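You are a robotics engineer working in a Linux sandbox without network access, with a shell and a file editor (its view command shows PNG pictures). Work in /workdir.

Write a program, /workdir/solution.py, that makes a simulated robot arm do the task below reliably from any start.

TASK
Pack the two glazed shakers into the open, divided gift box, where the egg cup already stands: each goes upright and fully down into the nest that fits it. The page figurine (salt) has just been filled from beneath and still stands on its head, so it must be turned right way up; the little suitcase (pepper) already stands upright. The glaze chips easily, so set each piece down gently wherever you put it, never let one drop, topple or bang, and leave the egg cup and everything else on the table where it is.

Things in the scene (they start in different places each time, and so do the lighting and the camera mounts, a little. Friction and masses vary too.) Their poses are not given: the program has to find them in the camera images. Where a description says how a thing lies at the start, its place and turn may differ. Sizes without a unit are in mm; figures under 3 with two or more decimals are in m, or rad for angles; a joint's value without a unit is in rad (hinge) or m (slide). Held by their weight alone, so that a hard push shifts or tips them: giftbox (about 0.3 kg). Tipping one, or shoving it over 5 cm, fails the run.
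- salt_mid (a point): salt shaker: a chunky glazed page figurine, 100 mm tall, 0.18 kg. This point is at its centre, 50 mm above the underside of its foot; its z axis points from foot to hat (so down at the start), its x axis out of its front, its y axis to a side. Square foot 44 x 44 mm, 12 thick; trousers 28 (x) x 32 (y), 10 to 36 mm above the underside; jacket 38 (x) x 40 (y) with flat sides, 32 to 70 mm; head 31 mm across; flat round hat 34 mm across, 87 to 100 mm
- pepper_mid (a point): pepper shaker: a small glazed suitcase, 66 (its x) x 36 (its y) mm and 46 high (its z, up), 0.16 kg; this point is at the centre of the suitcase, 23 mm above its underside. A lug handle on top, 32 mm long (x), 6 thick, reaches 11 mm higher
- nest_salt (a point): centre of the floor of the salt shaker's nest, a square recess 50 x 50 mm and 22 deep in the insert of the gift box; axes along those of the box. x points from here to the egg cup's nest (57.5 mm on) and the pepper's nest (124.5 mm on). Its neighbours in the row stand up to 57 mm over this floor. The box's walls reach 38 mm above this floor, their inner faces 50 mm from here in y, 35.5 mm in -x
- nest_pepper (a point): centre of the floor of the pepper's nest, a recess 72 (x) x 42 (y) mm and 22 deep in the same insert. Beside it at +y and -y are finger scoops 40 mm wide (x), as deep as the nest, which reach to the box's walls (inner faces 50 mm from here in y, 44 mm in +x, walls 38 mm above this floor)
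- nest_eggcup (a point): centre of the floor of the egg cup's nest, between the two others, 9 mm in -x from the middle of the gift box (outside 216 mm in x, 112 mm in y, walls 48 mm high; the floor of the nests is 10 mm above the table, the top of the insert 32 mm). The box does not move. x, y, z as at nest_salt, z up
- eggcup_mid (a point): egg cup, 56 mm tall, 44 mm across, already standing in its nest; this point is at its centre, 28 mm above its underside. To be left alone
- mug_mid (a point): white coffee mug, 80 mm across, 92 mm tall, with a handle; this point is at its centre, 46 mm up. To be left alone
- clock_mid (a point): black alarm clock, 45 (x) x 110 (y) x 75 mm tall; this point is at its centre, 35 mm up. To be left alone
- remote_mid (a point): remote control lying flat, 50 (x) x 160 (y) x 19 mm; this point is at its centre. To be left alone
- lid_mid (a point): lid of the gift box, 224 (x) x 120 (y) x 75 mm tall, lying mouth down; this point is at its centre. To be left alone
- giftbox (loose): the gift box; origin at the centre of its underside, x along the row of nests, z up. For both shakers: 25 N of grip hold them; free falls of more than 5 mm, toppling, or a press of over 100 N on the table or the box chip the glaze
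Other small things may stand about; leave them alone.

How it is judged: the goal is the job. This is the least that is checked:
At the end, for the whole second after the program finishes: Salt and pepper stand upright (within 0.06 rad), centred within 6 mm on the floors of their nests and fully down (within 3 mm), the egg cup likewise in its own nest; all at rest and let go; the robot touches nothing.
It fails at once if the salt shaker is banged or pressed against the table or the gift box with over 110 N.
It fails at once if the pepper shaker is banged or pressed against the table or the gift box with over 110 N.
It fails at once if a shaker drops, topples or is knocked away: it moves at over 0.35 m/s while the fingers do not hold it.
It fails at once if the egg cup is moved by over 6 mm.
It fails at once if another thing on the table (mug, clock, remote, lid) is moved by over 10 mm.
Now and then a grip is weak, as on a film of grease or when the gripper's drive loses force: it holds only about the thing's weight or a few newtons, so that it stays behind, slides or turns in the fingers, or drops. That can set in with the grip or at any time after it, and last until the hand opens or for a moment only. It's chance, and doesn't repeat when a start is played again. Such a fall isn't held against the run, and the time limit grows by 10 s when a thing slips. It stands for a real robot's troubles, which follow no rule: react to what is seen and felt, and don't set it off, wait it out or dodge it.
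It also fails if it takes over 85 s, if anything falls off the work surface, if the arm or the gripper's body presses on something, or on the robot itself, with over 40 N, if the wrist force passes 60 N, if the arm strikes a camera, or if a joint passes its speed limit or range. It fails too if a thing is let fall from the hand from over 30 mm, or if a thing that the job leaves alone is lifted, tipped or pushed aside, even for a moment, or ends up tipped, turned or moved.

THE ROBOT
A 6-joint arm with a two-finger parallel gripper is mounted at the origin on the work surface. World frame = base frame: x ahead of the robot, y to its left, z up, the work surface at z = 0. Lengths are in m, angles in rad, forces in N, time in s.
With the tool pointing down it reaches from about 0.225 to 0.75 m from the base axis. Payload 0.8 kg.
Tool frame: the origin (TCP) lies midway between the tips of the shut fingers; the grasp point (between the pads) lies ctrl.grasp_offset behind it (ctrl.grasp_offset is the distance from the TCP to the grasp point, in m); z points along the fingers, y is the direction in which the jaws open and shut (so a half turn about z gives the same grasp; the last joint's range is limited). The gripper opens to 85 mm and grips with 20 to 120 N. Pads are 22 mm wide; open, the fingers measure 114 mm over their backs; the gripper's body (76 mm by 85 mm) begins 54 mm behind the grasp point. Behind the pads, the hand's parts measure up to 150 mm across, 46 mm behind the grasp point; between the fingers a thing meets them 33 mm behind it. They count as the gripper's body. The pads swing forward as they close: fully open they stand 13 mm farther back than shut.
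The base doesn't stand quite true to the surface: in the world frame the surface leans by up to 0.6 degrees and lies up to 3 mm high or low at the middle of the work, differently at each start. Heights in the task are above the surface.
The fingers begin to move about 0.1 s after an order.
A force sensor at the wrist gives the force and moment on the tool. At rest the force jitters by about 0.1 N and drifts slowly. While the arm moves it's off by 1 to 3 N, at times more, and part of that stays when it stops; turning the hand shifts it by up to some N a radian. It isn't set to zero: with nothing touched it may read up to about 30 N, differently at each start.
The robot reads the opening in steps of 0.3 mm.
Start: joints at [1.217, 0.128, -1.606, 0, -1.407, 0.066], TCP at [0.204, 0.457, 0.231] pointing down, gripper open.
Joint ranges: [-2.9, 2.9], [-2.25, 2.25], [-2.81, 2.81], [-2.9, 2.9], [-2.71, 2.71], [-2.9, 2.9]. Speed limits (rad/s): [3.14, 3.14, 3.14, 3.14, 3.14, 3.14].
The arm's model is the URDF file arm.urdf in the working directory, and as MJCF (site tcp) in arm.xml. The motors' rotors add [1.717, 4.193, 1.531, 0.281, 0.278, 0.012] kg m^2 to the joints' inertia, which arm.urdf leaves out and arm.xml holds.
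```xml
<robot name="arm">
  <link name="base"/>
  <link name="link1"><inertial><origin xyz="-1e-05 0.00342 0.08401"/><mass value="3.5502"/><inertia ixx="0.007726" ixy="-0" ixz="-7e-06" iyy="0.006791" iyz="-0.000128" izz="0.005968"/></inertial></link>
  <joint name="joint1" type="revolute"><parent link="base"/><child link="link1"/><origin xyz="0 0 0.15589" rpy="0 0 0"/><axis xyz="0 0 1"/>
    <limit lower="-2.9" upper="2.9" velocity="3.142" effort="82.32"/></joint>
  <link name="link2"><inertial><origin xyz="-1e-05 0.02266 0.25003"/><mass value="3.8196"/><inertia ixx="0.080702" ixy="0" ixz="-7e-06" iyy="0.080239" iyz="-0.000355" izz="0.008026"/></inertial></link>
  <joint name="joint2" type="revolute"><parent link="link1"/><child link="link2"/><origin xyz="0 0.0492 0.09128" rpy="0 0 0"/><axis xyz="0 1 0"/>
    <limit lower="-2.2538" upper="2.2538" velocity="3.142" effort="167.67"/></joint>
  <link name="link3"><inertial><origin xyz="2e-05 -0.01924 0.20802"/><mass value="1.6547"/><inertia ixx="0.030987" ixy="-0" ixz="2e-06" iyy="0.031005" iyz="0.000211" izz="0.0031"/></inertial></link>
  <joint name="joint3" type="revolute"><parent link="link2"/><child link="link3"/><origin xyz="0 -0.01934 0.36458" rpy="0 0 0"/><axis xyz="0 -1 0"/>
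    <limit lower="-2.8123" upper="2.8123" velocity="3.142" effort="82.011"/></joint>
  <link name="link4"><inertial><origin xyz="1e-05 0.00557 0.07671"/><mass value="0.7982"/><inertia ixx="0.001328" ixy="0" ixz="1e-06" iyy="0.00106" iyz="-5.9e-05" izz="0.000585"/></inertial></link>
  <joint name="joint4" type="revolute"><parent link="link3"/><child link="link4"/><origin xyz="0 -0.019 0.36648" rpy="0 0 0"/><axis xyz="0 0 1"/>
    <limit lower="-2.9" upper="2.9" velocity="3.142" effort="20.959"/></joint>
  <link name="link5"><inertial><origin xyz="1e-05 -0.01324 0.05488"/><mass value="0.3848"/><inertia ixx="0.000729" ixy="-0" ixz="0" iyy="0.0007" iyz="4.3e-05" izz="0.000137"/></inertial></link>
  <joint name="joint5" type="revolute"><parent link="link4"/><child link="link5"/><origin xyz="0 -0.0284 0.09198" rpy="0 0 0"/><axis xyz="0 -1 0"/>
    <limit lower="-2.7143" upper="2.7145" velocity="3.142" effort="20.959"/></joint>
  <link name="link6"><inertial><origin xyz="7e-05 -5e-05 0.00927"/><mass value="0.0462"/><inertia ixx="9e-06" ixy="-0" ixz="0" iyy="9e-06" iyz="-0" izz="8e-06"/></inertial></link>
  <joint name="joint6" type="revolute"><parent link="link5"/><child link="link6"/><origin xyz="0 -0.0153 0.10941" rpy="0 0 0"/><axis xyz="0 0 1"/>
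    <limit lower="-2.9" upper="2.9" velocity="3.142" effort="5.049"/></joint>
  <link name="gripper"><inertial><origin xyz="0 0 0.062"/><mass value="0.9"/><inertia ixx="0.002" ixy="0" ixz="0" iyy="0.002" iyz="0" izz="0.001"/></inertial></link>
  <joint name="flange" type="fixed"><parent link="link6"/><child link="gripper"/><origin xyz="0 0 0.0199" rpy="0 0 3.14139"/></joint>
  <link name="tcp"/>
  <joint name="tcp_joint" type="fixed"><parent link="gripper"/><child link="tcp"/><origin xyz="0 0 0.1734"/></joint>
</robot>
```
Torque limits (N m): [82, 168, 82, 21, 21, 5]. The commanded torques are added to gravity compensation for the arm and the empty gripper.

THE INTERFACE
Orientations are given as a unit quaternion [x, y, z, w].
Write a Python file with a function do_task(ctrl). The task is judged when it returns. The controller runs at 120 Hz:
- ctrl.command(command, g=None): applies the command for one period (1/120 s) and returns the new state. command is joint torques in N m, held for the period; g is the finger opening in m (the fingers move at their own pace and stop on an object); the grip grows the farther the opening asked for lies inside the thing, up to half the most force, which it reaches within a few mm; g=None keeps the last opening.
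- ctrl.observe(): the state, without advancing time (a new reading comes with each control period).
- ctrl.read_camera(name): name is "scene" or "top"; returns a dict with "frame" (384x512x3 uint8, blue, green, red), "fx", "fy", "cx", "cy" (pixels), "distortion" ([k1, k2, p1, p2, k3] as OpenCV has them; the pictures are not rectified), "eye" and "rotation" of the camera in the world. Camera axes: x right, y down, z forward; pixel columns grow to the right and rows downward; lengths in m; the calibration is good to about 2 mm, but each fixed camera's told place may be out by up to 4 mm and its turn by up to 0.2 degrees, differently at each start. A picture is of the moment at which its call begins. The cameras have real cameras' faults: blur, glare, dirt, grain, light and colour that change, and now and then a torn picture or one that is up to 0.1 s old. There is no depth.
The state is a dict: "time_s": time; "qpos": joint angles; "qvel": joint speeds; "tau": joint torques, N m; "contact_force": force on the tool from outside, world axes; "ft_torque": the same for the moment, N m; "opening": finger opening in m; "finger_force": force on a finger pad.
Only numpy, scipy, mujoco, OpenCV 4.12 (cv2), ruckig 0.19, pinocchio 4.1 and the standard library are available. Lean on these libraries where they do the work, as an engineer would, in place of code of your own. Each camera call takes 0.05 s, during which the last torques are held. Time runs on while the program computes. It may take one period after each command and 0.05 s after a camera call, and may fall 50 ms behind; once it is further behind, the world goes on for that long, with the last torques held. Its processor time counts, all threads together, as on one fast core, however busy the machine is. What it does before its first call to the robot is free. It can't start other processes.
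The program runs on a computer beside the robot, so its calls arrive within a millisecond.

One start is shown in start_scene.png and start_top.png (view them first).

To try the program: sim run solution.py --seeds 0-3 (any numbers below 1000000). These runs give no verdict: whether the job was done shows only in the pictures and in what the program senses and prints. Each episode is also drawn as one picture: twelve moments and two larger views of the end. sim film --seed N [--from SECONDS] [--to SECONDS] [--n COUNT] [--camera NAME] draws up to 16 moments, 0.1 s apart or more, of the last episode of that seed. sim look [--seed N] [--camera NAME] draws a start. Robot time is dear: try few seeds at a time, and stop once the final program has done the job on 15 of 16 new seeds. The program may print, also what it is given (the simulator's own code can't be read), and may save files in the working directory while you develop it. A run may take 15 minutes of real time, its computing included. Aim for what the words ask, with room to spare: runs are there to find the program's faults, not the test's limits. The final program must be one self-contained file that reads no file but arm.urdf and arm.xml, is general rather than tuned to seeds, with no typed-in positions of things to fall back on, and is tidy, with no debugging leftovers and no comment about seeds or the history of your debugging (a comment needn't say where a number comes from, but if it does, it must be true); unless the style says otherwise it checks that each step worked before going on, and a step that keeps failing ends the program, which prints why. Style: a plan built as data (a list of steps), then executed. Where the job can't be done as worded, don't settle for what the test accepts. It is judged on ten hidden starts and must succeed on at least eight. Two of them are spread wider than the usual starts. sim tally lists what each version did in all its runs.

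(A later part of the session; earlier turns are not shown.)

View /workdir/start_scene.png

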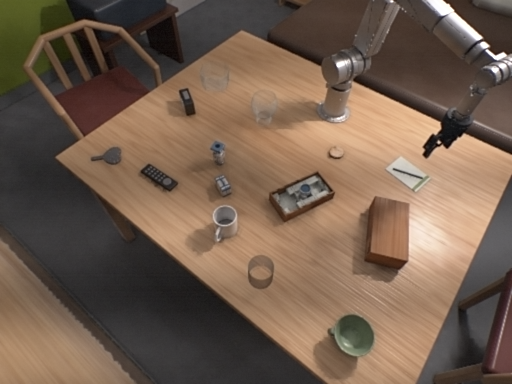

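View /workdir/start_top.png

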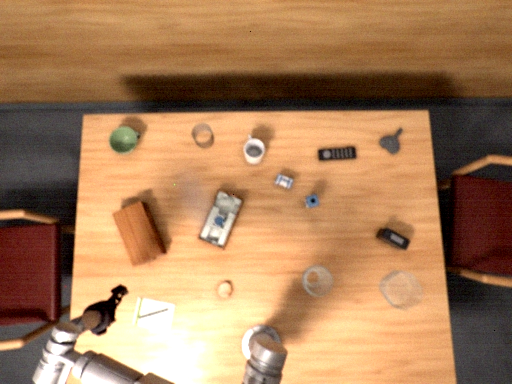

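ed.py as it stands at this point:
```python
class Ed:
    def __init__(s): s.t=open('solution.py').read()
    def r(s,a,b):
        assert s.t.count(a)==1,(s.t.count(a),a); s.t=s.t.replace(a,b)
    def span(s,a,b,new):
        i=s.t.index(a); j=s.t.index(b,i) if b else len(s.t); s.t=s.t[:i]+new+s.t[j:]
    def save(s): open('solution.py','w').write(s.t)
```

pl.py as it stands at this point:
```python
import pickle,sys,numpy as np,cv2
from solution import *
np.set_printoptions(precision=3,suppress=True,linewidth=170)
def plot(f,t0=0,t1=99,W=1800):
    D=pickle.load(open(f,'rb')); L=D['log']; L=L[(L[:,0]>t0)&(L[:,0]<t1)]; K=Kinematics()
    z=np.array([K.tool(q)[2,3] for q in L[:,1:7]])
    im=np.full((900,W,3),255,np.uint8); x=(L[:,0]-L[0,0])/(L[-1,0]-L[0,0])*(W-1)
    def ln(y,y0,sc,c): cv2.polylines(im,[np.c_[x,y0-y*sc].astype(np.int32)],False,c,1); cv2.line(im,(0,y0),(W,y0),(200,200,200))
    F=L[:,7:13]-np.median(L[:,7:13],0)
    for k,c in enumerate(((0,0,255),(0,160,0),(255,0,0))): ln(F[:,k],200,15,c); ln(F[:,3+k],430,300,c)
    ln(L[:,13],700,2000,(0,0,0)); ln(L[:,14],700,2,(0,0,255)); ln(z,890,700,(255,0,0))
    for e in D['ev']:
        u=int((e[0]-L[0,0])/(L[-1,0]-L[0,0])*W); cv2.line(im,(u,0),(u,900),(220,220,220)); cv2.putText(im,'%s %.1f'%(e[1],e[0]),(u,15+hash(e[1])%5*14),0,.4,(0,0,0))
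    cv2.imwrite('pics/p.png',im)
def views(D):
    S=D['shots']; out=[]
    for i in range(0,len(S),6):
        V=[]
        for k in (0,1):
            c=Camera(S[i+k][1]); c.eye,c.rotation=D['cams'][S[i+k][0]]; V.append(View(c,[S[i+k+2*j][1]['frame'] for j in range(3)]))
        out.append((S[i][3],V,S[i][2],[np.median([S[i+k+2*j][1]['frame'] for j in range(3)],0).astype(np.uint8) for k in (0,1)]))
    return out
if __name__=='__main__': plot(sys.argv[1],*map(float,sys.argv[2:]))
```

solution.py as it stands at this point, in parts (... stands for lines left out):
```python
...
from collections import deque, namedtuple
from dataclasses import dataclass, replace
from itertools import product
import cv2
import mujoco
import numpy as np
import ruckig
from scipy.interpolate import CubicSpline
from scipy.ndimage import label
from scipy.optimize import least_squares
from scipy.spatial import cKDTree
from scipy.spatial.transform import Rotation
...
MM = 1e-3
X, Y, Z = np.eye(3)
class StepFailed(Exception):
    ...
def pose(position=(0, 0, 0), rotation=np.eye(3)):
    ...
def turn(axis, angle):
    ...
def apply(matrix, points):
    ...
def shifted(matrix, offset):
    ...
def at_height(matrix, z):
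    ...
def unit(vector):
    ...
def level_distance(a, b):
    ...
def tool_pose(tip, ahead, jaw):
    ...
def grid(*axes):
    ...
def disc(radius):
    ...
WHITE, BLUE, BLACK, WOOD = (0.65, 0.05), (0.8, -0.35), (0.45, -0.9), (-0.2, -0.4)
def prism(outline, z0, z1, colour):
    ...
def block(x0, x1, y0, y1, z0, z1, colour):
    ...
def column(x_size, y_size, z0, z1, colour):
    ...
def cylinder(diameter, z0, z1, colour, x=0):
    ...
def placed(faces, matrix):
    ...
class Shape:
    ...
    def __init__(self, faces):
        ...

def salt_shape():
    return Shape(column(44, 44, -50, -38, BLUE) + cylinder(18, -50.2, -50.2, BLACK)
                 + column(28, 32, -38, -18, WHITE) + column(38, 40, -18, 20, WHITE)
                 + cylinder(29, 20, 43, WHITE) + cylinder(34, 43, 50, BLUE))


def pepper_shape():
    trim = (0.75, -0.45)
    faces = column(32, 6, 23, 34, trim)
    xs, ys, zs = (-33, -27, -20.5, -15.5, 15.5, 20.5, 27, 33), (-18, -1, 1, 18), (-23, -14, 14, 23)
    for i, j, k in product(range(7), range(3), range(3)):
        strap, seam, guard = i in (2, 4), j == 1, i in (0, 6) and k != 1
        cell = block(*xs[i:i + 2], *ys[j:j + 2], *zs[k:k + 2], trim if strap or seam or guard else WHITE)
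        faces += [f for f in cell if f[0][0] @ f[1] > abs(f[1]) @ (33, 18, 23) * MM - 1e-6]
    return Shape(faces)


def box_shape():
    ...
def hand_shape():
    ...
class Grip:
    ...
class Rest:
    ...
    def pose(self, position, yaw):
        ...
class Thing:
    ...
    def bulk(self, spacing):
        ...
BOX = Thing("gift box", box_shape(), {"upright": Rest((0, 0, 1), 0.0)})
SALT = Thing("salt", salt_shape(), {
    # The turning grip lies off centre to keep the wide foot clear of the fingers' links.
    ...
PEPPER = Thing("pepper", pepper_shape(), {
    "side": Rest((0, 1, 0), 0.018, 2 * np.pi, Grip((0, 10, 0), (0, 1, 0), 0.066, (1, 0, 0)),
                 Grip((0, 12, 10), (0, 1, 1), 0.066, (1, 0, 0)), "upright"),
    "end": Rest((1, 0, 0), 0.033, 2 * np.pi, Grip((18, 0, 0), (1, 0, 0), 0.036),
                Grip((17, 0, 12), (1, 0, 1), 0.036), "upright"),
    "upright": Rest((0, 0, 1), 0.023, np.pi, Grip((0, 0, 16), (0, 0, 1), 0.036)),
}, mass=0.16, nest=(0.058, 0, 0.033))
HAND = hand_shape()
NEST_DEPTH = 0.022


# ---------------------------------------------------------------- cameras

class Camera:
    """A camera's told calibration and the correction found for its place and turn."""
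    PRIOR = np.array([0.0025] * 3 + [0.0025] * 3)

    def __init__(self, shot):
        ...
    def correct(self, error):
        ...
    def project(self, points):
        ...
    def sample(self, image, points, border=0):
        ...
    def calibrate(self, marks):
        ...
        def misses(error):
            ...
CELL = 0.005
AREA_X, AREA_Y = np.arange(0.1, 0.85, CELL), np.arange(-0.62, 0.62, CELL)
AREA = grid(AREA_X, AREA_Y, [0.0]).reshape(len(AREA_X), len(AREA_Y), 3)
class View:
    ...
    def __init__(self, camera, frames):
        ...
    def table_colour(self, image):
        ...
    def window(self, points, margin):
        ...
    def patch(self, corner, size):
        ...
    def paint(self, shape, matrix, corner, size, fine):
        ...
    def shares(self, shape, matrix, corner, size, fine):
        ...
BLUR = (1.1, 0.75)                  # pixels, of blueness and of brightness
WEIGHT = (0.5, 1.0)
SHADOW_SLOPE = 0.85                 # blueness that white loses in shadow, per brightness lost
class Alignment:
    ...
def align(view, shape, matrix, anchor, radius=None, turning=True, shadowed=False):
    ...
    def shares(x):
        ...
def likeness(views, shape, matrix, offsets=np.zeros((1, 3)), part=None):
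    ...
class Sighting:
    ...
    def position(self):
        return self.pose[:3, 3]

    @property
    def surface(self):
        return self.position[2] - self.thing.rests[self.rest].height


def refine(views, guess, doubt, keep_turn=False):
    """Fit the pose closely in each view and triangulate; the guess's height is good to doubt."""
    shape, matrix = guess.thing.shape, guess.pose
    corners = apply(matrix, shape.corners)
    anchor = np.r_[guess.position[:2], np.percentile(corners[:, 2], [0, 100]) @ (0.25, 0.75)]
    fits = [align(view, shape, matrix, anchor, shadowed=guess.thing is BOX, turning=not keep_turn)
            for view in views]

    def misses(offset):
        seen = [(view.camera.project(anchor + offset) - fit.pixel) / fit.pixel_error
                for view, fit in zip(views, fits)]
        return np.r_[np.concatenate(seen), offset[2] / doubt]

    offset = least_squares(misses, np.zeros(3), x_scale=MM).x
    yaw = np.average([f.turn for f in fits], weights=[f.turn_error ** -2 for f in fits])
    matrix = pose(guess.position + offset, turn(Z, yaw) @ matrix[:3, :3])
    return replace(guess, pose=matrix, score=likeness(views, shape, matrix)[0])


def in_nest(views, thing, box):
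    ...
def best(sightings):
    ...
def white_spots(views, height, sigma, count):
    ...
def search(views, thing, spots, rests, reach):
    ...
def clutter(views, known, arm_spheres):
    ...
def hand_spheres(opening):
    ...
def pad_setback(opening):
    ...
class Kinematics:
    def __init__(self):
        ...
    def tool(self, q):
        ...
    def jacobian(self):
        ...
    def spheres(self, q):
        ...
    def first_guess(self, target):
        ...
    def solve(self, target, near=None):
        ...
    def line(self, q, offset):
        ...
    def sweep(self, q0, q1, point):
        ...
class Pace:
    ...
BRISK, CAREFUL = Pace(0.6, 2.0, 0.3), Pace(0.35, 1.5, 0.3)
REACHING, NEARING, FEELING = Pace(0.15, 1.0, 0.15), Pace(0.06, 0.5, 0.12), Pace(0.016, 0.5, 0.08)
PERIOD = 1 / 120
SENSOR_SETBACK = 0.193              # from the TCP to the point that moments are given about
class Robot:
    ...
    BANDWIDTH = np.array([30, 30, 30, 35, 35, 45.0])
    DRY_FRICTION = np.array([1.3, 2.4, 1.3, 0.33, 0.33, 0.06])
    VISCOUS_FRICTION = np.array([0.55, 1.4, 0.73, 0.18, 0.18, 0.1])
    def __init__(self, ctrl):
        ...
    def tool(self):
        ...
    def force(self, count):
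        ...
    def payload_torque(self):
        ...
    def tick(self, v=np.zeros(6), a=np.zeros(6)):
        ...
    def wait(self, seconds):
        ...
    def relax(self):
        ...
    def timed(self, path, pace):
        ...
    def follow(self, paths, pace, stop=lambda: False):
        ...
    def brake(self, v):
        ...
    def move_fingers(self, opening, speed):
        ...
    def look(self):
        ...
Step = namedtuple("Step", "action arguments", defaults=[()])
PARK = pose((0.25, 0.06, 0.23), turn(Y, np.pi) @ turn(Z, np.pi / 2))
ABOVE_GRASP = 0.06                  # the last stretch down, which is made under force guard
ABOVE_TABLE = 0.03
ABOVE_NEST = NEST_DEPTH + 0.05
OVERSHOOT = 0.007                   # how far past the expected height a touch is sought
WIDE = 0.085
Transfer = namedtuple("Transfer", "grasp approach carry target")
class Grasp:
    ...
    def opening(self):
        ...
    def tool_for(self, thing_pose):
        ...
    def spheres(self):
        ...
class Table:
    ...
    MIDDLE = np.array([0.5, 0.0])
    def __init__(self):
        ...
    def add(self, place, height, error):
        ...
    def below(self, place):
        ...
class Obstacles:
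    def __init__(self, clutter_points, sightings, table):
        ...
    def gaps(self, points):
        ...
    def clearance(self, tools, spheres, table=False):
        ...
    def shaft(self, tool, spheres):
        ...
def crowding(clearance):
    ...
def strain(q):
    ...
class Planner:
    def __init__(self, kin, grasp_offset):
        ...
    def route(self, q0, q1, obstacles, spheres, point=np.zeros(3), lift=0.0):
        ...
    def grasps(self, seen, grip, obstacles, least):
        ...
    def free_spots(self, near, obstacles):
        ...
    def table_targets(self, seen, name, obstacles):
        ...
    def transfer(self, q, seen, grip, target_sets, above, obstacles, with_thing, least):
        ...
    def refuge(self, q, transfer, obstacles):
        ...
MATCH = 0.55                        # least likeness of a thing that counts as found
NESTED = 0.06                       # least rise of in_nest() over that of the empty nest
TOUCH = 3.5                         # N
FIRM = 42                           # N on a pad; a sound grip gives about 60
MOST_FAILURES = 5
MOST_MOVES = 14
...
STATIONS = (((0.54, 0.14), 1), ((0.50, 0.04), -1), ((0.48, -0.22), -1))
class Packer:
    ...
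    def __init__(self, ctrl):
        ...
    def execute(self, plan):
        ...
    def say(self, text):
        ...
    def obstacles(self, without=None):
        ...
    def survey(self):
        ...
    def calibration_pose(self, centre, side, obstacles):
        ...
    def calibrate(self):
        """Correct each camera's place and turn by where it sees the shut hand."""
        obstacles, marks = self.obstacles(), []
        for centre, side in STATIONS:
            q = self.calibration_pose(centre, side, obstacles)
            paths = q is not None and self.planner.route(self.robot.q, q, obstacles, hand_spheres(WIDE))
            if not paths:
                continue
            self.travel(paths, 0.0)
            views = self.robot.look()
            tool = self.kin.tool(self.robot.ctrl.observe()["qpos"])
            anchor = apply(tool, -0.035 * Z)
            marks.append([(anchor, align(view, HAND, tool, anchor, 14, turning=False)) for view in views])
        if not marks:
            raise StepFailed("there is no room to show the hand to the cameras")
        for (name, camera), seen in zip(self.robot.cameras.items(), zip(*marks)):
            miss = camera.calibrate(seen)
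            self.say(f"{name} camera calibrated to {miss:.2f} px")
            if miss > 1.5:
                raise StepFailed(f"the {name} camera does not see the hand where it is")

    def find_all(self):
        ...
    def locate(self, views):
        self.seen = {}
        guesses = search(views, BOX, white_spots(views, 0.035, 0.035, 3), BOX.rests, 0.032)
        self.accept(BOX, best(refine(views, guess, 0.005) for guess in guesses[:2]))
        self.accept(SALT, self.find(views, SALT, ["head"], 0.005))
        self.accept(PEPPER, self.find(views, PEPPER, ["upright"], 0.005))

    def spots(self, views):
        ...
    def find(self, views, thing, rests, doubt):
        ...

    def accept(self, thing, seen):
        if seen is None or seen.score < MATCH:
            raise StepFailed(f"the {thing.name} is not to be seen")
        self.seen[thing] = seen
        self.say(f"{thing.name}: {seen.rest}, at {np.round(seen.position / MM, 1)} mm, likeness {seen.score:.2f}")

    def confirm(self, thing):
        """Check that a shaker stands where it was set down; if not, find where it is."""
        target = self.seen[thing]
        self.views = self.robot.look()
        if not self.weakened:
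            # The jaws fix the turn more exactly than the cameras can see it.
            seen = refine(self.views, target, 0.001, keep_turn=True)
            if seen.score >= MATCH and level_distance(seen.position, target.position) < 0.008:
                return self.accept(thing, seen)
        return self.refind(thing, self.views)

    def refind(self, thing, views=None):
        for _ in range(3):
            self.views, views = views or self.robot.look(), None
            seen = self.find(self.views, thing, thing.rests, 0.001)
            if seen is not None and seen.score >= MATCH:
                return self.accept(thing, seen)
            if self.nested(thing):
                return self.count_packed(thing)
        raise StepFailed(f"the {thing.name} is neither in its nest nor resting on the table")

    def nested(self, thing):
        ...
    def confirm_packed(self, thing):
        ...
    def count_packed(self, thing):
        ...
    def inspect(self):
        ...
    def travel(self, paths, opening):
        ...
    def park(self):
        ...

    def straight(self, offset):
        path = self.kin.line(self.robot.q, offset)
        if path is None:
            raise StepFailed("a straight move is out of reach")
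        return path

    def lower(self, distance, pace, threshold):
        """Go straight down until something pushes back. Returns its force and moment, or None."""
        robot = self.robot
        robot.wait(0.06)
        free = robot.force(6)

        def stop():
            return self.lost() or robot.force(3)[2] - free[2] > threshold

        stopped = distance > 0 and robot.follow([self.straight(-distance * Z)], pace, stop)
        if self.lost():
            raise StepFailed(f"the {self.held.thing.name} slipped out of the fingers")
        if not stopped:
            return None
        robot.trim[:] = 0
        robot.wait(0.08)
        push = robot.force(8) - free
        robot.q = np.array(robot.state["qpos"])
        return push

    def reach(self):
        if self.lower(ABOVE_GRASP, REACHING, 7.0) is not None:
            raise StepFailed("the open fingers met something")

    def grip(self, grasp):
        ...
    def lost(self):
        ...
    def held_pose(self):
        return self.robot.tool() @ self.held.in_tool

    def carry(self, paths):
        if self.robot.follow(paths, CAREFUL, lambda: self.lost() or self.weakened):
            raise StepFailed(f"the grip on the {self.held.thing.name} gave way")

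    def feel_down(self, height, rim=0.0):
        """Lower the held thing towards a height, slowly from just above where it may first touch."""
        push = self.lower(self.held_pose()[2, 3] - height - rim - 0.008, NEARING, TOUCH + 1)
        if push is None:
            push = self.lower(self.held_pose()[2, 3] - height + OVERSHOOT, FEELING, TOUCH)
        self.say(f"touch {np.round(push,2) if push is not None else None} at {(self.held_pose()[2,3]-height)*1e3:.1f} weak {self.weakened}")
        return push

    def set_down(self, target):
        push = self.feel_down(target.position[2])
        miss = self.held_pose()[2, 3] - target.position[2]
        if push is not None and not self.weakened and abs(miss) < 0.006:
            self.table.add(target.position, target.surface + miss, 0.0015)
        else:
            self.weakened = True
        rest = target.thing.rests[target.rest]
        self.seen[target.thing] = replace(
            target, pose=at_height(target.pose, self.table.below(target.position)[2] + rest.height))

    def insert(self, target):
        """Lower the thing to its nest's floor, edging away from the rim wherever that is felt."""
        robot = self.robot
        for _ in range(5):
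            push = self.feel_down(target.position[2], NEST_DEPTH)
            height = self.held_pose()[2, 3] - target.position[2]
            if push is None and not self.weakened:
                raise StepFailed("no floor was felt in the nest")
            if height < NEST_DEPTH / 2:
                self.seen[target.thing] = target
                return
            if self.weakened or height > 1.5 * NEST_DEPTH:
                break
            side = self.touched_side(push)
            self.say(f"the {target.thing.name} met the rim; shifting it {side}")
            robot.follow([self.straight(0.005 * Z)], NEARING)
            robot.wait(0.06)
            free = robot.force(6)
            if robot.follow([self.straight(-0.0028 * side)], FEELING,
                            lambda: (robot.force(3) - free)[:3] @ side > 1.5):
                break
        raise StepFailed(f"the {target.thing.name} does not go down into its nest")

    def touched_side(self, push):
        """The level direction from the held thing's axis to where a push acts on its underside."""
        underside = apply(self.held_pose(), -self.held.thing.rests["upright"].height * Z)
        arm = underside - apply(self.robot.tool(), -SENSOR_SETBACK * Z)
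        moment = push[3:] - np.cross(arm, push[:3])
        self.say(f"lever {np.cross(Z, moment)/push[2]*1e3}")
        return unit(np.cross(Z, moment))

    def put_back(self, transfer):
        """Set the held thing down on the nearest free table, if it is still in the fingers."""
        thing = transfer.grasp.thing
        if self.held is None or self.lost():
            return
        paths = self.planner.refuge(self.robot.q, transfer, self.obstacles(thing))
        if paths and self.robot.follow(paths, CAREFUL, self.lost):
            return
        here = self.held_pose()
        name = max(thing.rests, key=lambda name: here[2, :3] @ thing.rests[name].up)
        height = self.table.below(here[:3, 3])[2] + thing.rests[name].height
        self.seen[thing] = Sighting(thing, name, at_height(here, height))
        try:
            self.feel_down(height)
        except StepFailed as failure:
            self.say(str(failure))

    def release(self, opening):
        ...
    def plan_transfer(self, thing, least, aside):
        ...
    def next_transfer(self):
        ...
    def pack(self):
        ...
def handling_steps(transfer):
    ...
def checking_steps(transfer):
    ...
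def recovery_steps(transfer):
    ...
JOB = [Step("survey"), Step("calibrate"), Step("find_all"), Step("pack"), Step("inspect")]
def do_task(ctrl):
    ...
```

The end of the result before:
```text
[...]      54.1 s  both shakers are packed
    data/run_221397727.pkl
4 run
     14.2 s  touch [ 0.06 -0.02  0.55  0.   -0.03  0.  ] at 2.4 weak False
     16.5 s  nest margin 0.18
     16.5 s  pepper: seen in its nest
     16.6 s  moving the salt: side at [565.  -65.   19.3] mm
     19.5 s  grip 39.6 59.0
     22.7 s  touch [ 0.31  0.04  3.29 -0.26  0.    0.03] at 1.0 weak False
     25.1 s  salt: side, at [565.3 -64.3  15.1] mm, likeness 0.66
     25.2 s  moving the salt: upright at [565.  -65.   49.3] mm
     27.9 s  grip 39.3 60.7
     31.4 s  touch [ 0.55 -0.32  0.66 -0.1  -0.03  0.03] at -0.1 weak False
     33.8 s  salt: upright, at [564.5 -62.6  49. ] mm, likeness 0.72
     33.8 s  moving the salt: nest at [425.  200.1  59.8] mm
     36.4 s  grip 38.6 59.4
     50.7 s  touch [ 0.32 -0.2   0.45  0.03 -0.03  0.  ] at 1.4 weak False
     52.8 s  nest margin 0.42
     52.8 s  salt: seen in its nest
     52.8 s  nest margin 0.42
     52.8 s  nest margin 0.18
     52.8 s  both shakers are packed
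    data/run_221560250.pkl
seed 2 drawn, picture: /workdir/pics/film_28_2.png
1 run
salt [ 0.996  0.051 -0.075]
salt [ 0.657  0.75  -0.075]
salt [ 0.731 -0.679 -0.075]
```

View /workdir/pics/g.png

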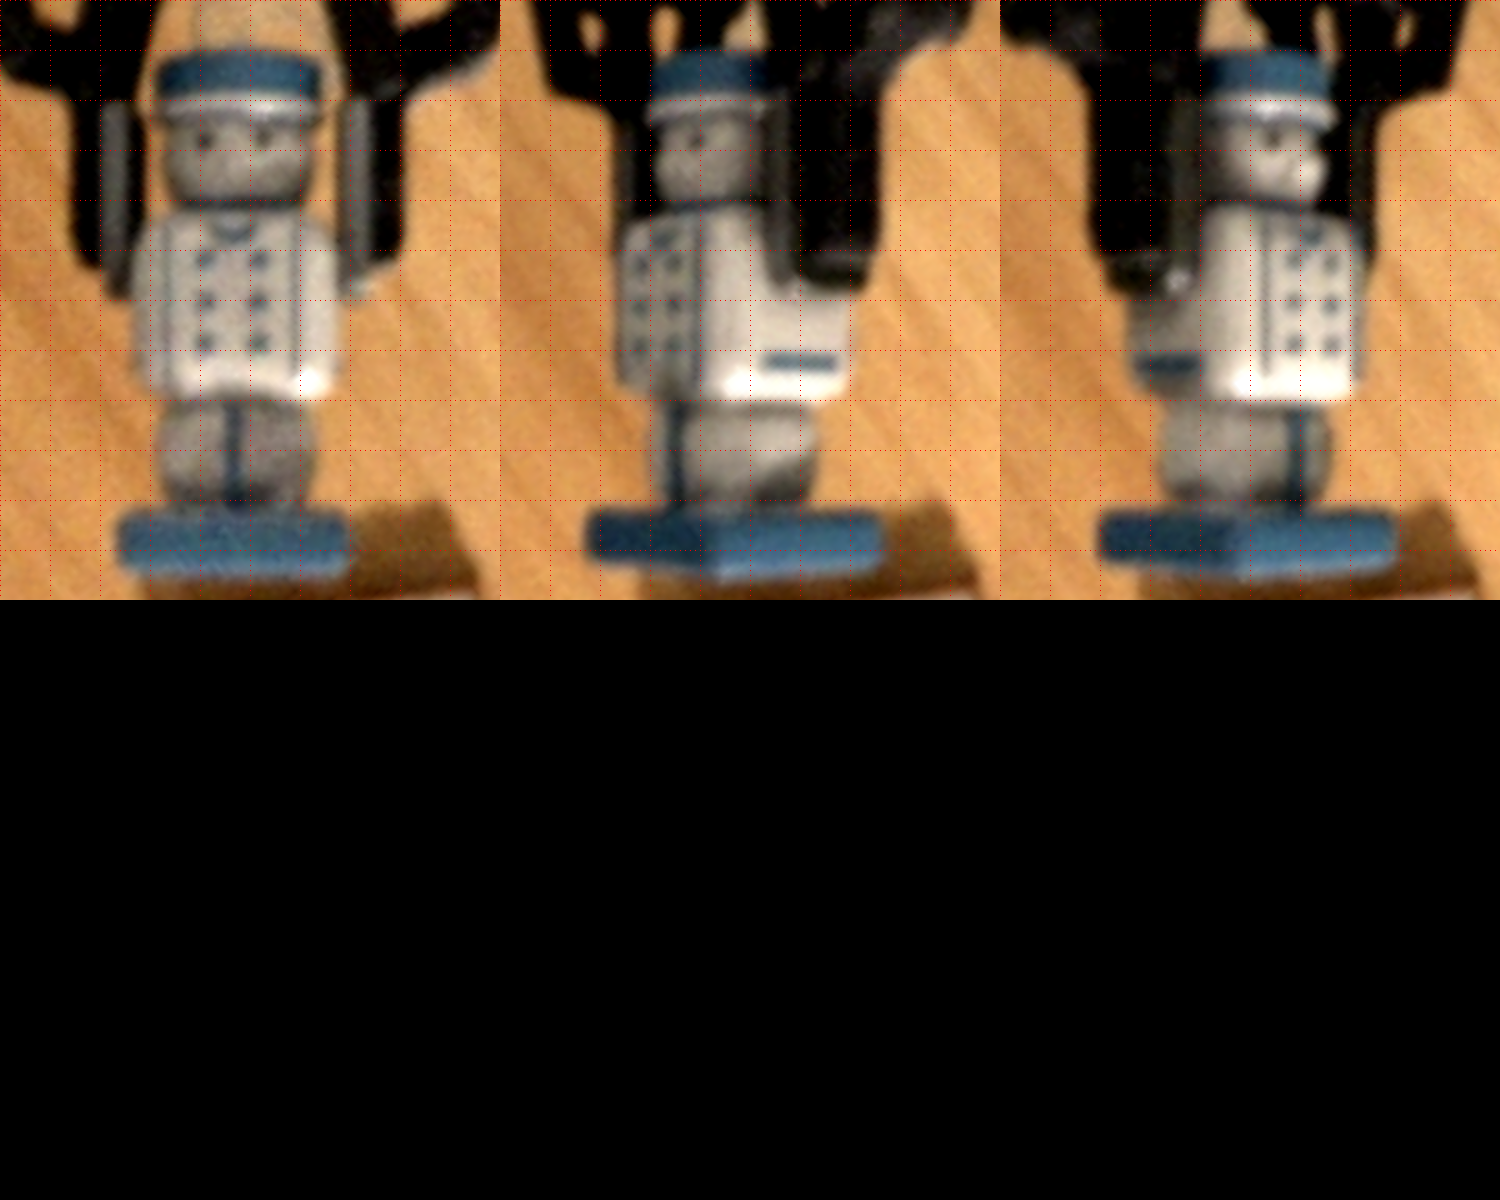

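```bash
cd /workdir; python - <<'E'
from ed import Ed
e=Ed()
e.span("    return Shape(column(44","def pepper_shape",'''    skin = (0.5, -0.1)
    jacket = [(19.5, -13), (19.5, 13), (13, 19.5), (-13, 19.5),
              (-19.5, 13), (-19.5, -13), (-13, -19.5), (13, -19.5)]
    return Shape(column(43, 43, -50, -39, BLUE) + cylinder(18, -50.2, -50.2, BLACK)
                 + cylinder(29, -39, -18, skin) + prism(jacket, -18, 18, WHITE)
                 + cylinder(22, 18, 22, BLUE) + cylinder(29, 22, 37, skin)
                 + cylinder(34, 37, 41, skin) + cylinder(32, 41, 50, BLUE))


''')
e.r('def refine(views, guess, doubt, keep_turn=False):\n    """Fit the pose closely in each view and triangulate; the guess\'s height is good to doubt."""','''def refine(views, guess, doubt, keep_turn=False, mark=None):
    """Fit the pose closely in each view and triangulate; the guess's height is good to doubt.

    With mark (a point of the thing), only the few pixels around that point are used.
    """''')
e.span("    corners = apply(matrix, shape.corners)\n","    def misses(offset)",'''    if mark is None:
        heights = apply(matrix, shape.corners)[:, 2]
        anchor, radius = np.r_[guess.position[:2], heights.max() - np.ptp(heights) / 4], None
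    else:
        anchor, radius = apply(matrix, mark), 6
    shadowed = guess.thing is BOX and mark is None
    fits = [align(view, shape, matrix, anchor, radius, not keep_turn, shadowed) for view in views]

''')
e.r("NEST_DEPTH = 0.022\n","NEST_DEPTH = 0.022\nEGG_CUP_TOP = np.array([-0.009, 0, 0.066])      # in the box's frame\n")
e.r('''        self.accept(BOX, best(refine(views, guess, 0.005) for guess in guesses[:2]))
''','''        box = best(refine(views, guess, 0.005) for guess in guesses[:2])
        # The outline gives the box's turn; the egg cup's top, above the shadows, gives its place.
        self.accept(BOX, box and refine(views, box, 0.001, keep_turn=True, mark=EGG_CUP_TOP))
''')
e.span("    def lower(","    def reach",'''    def lower(self, distance, pace, threshold):
        """Go straight down until something pushes back. Returns whether something did."""
        robot = self.robot
        free = self.steady_force()

        def stop():
            return self.lost() or robot.force(3)[2] - free[2] > threshold

        touched = distance > 0 and robot.follow([self.straight(-distance * Z)], pace, stop)
        if self.lost():
            raise StepFailed(f"the {self.held.thing.name} slipped out of the fingers")
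        if touched:
            robot.q, robot.trim = np.array(robot.state["qpos"]), np.zeros(6)
        return touched

    def steady_force(self, readings=6):
        self.robot.wait((readings + 2) * PERIOD)
        return self.robot.force(readings)

''')
e.r("if self.lower(ABOVE_GRASP, REACHING, 7.0) is not None:","if self.lower(ABOVE_GRASP, REACHING, 7.0):")
e.span("    def feel_down(","        else:\n            self.weakened = True",'''    def feel_down(self, height, rim=0.0):
        """Lower the held thing towards a height, slowly from just above where it may first touch."""
        r= (self.lower(self.held_pose()[2, 3] - height - rim - 0.009, NEARING, TOUCH + 1)
                or self.lower(self.held_pose()[2, 3] - height + OVERSHOOT, FEELING, TOUCH))
        self.say(f"touch {r} at {(self.held_pose()[2,3]-height)*1e3:.1f} weak {self.weakened}")
        return r

    def set_down(self, target):
        touched = self.feel_down(target.position[2])
        miss = self.held_pose()[2, 3] - target.position[2]
        if touched and not self.weakened and abs(miss) < 0.007:
            self.table.add(target.position, target.surface + miss, 0.0015)
''')
e.span("    def insert(","    def put_back",'''    def insert(self, target):
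        """Lower the thing to its nest's floor, edging away from the rim wherever that is felt."""
        robot = self.robot
        for _ in range(5):
            touched = self.feel_down(target.position[2], NEST_DEPTH)
            height = self.held_pose()[2, 3] - target.position[2]
            if not touched and not self.weakened:
                raise StepFailed("no floor was felt in the nest")
            if height < NEST_DEPTH / 2:
                self.seen[target.thing] = target
                return
            if self.weakened or height > 1.5 * NEST_DEPTH:
                break
            self.say(f"the {target.thing.name} met the rim")
            side = self.rim_side()
            free = self.steady_force()
            if robot.follow([self.straight(-0.0028 * side)], FEELING,
                            lambda: (robot.force(3) - free)[:3] @ side > 1.5):
                break
        raise StepFailed(f"the {target.thing.name} does not go down into its nest")

    def rim_side(self):
        """Lean on the rim and lift off it: the moment tells to which side of the thing it is."""
        robot = self.robot
        underside = apply(self.held_pose(), -self.held.thing.rests["upright"].height * Z)
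        arm = underside - apply(robot.tool(), -SENSOR_SETBACK * Z)
        robot.follow([self.straight(-0.0005 * Z)], FEELING)
        pressed = self.steady_force(12)
        robot.follow([self.straight(0.003 * Z)], FEELING)
        push = pressed - self.steady_force(12)
        moment = push[3:] - np.cross(arm, push[:3])
        self.say(f"lever {np.cross(Z, moment)/push[2]*1e3} {push.round(2)}")
        return unit(np.cross(Z, moment))

''')
e.r("refine(self.views, target, 0.001, keep_turn=True)","refine(self.views, target, 0.0005, keep_turn=True)")
e.r("thing.rests, 0.001)","thing.rests, 0.0005)")
e.save()
E
cat > v13.py <<'E'
from pl import *
import glob
for f in sorted(glob.glob('data/run_221[34]*')):
    D=pickle.load(open(f,'rb')); VS=views(D); E=[e for e in D['ev'] if e[1]=='pack'][0][3]; m=E['gift box'][1]; V=VS[0][1]
    b=refine(V,Sighting(BOX,'upright',m),.001,True,EGG_CUP_TOP); print(f[-10:-4],m[:2,3],'disc',(b.position-m[:3,3])*1e3,b.score)
    s=refine(V,Sighting(SALT,'head',E['salt'][1]),.005); print('    head',(s.position-E['salt'][1][:3,3])*1e3,round(s.score,2),np.degrees([align(v,SALT.shape,s.pose,s.position).turn for v in V]))
    for e in D['ev']:
        if e[1]=='confirm':
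            r,p=e[3]['salt']; W=[v for v in VS if v[0]>=e[0]][0][1]
            s=refine(W,Sighting(SALT,r,p),.01); A=[align(v,SALT.shape,p,p[:3,3]) for v in W]
            print('   ',r,(s.position-p[:3,3])*1e3,round(s.score,2),'yaw',np.degrees([a.turn for a in A]),np.degrees([a.turn_error for a in A]),[a.pixel-v.camera.project(p[:3,3]) for a,v in zip(A,W)],'axis',p[:2,2],p[:2,1])
E
python v13.py
```

```text
397727 [0.484 0.248] disc [ 0.174  1.628 -0.556] 0.7338613569736481
    head [ 0.094  0.239 -0.103] 0.85 [-1.707  3.706]
    side [-1.454  1.506 -4.593] 0.67 yaw [-1.351 -2.56 ] [0.201 0.201] [array([-0.41 ,  0.476]), array([0.565, 0.686])] axis [-0.5   -0.865] [-0.866  0.5  ]
    upright [2.606 2.98  1.451] 0.73 yaw [-2.338  6.716] [1.071 0.733] [array([-0.606, -0.823]), array([0.348, 0.61 ])] axis [0. 0.] [-0.866  0.5  ]
401598 [0.581 0.138] disc [ 1.813  4.032 -0.129] 0.7343069016933441
    head [0.016 0.125 0.29 ] 0.75 [1.282 0.156]
    side [-0.63   1.666 -3.655] 0.67 yaw [0.064 0.215] [0.205 0.229] [array([-0.879,  0.504]), array([0.165, 0.617])] axis [-0.    -0.999] [-1.  0.]
    upright [-0.394  1.721  1.577] 0.67 yaw [0.598 0.471] [0.74  0.571] [array([-0.43,  0.05]), array([ 0.303, -0.129])] axis [0. 0.] [-1.  0.]
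404247 [0.564 0.204] disc [ 1.794  1.317 -0.131] 0.7883486151695251
    head [ 0.126  0.267 -0.195] 0.86 [ 0.633 -1.806]
    side [ 1.145  3.371 -3.397] 0.75 yaw [-0.1    0.842] [0.139 0.253] [array([-1.04 , -0.073]), array([0.369, 1.151])] axis [-0.    -0.999] [-1.  0.]
    upright [-0.333  3.656  3.592] 0.79 yaw [-0.951 -3.054] [0.733 0.82 ] [array([-1.096,  0.125]), array([ 0.416, -0.264])] axis [0. 0.] [-1.  0.]
425182 [0.501 0.17 ] disc [ 1.183  2.546 -0.34 ] 0.6995959281921387
    head [-0.236  0.986  0.341] 0.77 [ 0.805 -1.965]
    side [-1.432  2.481 -1.524] 0.68 yaw [2.997 1.83 ] [0.233 0.242] [array([-0.759,  0.412]), array([0.618, 0.299])] axis [0.865 0.5  ] [ 0.5   -0.866]
    upright [-0.659 -1.489  3.497] 0.73 yaw [-5.401 -3.588] [0.775 0.815] [array([0.58 , 0.152]), array([-0.265, -0.873])] axis [0. 0.] [ 0.5   -0.866]
```

```bash
cd /workdir; python - <<'E'
from ed import Ed
e=Ed()
e.r("refine(self.views, target, 0.0005, keep_turn=True)","refine(self.views, target, 0.003, keep_turn=True)")
e.r("thing.rests, 0.0005)","thing.rests, 0.003)")
e.r("                return self.accept(thing, seen)\n        return","                return self.accept(thing, self.on_table(seen))\n        return")
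e.r("                return self.accept(thing, seen)\n            if","                return self.accept(thing, self.on_table(seen))\n            if")
e.span("        rest = target.thing.rests[target.rest]\n        self.seen","    def insert","        self.seen[target.thing] = self.on_table(target)\n\n")
e.r("    def confirm(self","""    def on_table(self, seen):
        lift = self.table.below(seen.position)[2] - seen.surface
        return replace(seen, pose=shifted(seen.pose, lift * Z))

    def confirm(self""")
e.r('''        height = self.table.below(here[:3, 3])[2] + thing.rests[name].height
        self.seen[thing] = Sighting(thing, name, at_height(here, height))
''','''        self.seen[thing] = self.on_table(Sighting(thing, name, here))
''')
e.r("            self.feel_down(height)\n","            self.feel_down(self.seen[thing].position[2])\n")
e.save()
E
cat > run.sh <<'E'
cat solution.py dev_tail.py $2 > dev.py; sim run dev.py --seeds $1 > last.txt 2>&1; cat last.txt >> all.txt; grep -v "drawn\|printed\|nest margin\|seen in its nest\|moving the" last.txt | sed 's/  peaks (forces.*limit)://; s/^ *//; s/ of it while the program computed//; s/ camera calibrated to//;s/likeness //; s/ weak False//; s/touch True/touch/' | tr '\n' '|' | sed 's/|seed/\n\nseed/g; s/ s  / /g'
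E
bash run.sh 7-14
```

```text
seed 7: ran (53.81 s, 2.39 s)|{'wrist_N': 10.69, 'joint_speed': 0.64}|5.4 top 0.16 px|5.4 scene 0.05 px|5.8 gift box: upright, at [6.070e+02 1.143e+02 4.000e-01] mm, 0.73|6.1 salt: head, at [ 404.5 -366.5   48.3] mm, 0.84|6.5 pepper: upright, at [606.7 -81.1  22.8] mm, 0.61|9.0 grip 35.1 59.1|13.7 touch at 2.1|19.4 grip 39.0 60.1|22.9 touch at 0.4|25.9 salt: side, at [ 384.4 -301.7   19.5] mm, 0.70|29.2 grip 39.6 32.9|29.2 the grip on the salt is weak|32.2 salt: side, at [ 382.2 -300.8   19.5] mm, 0.69|35.1 grip 39.0 60.3|38.6 touch at 1.1|41.8 salt: upright, at [ 386.5 -304.4   49.6] mm, 0.77|45.1 grip 38.6 59.0|50.2 touch at 4.4|52.4 both shakers are packed|data/run_221734047.pkl

seed 8: ran (70.48 s, 3.07 s)|{'wrist_N': 16.71, 'joint_speed': 0.62}|5.4 top 0.17 px|5.4 scene 0.13 px|6.1 gift box: upright, at [643.1 128.7  -2.1] mm, 0.70|6.4 salt: head, at [493.8 -74.9  49.2] mm, 0.80|6.8 pepper: upright, at [ 447.2 -251.7   23.3] mm, 0.63|9.4 grip 35.1 58.8|15.1 touch at 0.8|20.7 grip 37.0 60.1|24.0 touch at 1.6|26.5 salt: side, at [489.6 -79.5  20.2] mm, 0.64|29.5 grip 37.0 60.4|32.7 touch at 2.4|35.2 salt: upright, at [490.9 -80.9  50.5] mm, 0.71|38.6 grip 38.6 59.2|40.1 the grip on the salt gave way|43.0 touch at 7.0 weak True|45.6 salt: upright, at [509.1 -43.9  50.4] mm, 0.72|48.0 grip 40.6 55.2|48.0 the fingers closed to 41 mm on the salt|50.5 salt: upright, at [509.  -44.2  50.4] mm, 0.74|53.0 grip 39.6 56.9|54.4 the grip on the salt gave way|57.4 touch at 4.3 weak True|59.9 salt: upright, at [508.7 -43.9  50.4] mm, 0.73|62.4 grip 39.0 58.7|66.8 touch at 0.9|69.1 both shakers are packed|data/run_221772190.pkl

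seed 9: ran (52.77 s, 2.27 s)|{'wrist_N': 10.02, 'joint_speed': 0.64}|5.6 top 0.38 px|5.6 scene 0.12 px|6.0 gift box: upright, at [609.1 141.   -5.4] mm, 0.75|6.2 salt: head, at [ 660.3 -103.2   47.9] mm, 0.73|6.8 pepper: upright, at [ 452.9 -295.8   21.9] mm, 0.72|9.3 grip 35.1 59.6|9.4 the grip on the pepper gave way|10.1 touch False at -7.0 weak True|12.9 pepper: upright, at [ 450.9 -294.2   21.5] mm, 0.71|15.5 grip 35.1 59.1|21.0 touch at -0.8|26.7 grip 39.0 60.2|30.2 touch at 3.3|32.7 salt: side, at [ 595.9 -138.2   19.2] mm, 0.73|35.6 grip 39.0 60.4|38.8 touch at 1.1|41.3 salt: upright, at [ 595.6 -138.    49.2] mm, 0.74|44.7 grip 36.7 59.6|49.2 touch at 4.2 weak True|51.4 both shakers are packed|data/run_221735313.pkl

seed 10: ran (34.38 s, 1.76 s)|{'wrist_N': 9.17, 'joint_speed': 0.64}|5.6 top 0.17 px|5.6 scene 0.18 px|6.1 gift box: upright, at [484.5  93.3   1.2] mm, 0.73|6.4 salt: head, at [ 546.3 -216.3   50.9] mm, 0.81|6.7 pepper: upright, at [ 642.  -169.6   22.4] mm, 0.70|9.6 grip 35.1 59.1|14.4 touch at 0.8|19.5 grip 39.0 60.1|22.7 touch at 1.3|26.2 salt: side, at [ 549.2 -213.8   21.2] mm, 0.68|29.1 grip 39.0 60.4|32.3 touch at 1.9|33.0 giving up: there is no clear way to the parking pose|data/run_221696672.pkl

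seed 11: ran (11.1 s, 1.93 s)|{'wrist_N': 1.83, 'joint_speed': 0.64}|5.4 top 1.13 px|5.4 scene 0.07 px|6.0 the gift box is not to be seen; looking again|8.7 the gift box is not to be seen; looking again|9.7 giving up: the gift box is not to be seen|data/run_221735331.pkl

seed 12: ran (12.72 s, 4.12 s)|{'wrist_N': 1.8, 'joint_speed': 0.62}|5.2 top 0.12 px|5.2 scene 0.09 px|5.6 gift box: upright, at [442.8 282.5  -3.3] mm, 0.71|5.9 salt: head, at [ 516.7 -306.    53.6] mm, 0.79|6.5 the pepper is not to be seen; looking again|8.9 gift box: upright, at [443.  282.5  -3. ] mm, 0.72|9.2 salt: head, at [ 516.7 -306.    53.6] mm, 0.79|9.8 the pepper is not to be seen; looking again|10.7 gift box: upright, at [442.9 282.5  -3.1] mm, 0.71|10.9 salt: head, at [ 516.8 -306.    53.7] mm, 0.79|11.3 giving up: the pepper is not to be seen|data/run_221783428.pkl

seed 13: ran (25.52 s, 1.72 s)|{'wrist_N': 9.18, 'joint_speed': 0.64}|5.5 top 0.24 px|5.5 scene 0.06 px|6.0 gift box: upright, at [538.6 153.5  -0.8] mm, 0.79|6.3 salt: head, at [ 532.9 -290.6   50. ] mm, 0.86|6.8 pepper: upright, at [ 654.3 -105.5   21.9] mm, 0.66|9.8 grip 35.1 59.5|14.5 touch at 0.7|20.0 grip 37.0 60.1|23.5 touch at 2.0|24.1 giving up: there is no clear way to the parking pose|data/run_221807716.pkl

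seed 14: ran (25.04 s, 1.56 s)|{'wrist_N': 10.02, 'joint_speed': 0.61}|5.5 top 0.16 px|5.5 scene 0.09 px|6.1 gift box: upright, at [487.2 245.9  -1.4] mm, 0.74|6.4 salt: head, at [ 523.  -379.    48.9] mm, 0.82|6.7 pepper: upright, at [ 576.  -103.8   21.4] mm, 0.63|9.2 grip 35.1 58.8|14.4 touch at -1.5|19.7 grip 39.0 60.2|23.0 touch at 2.9|23.6 giving up: there is no clear way to the parking pose|data/run_221806481.pkl|8 run|
```

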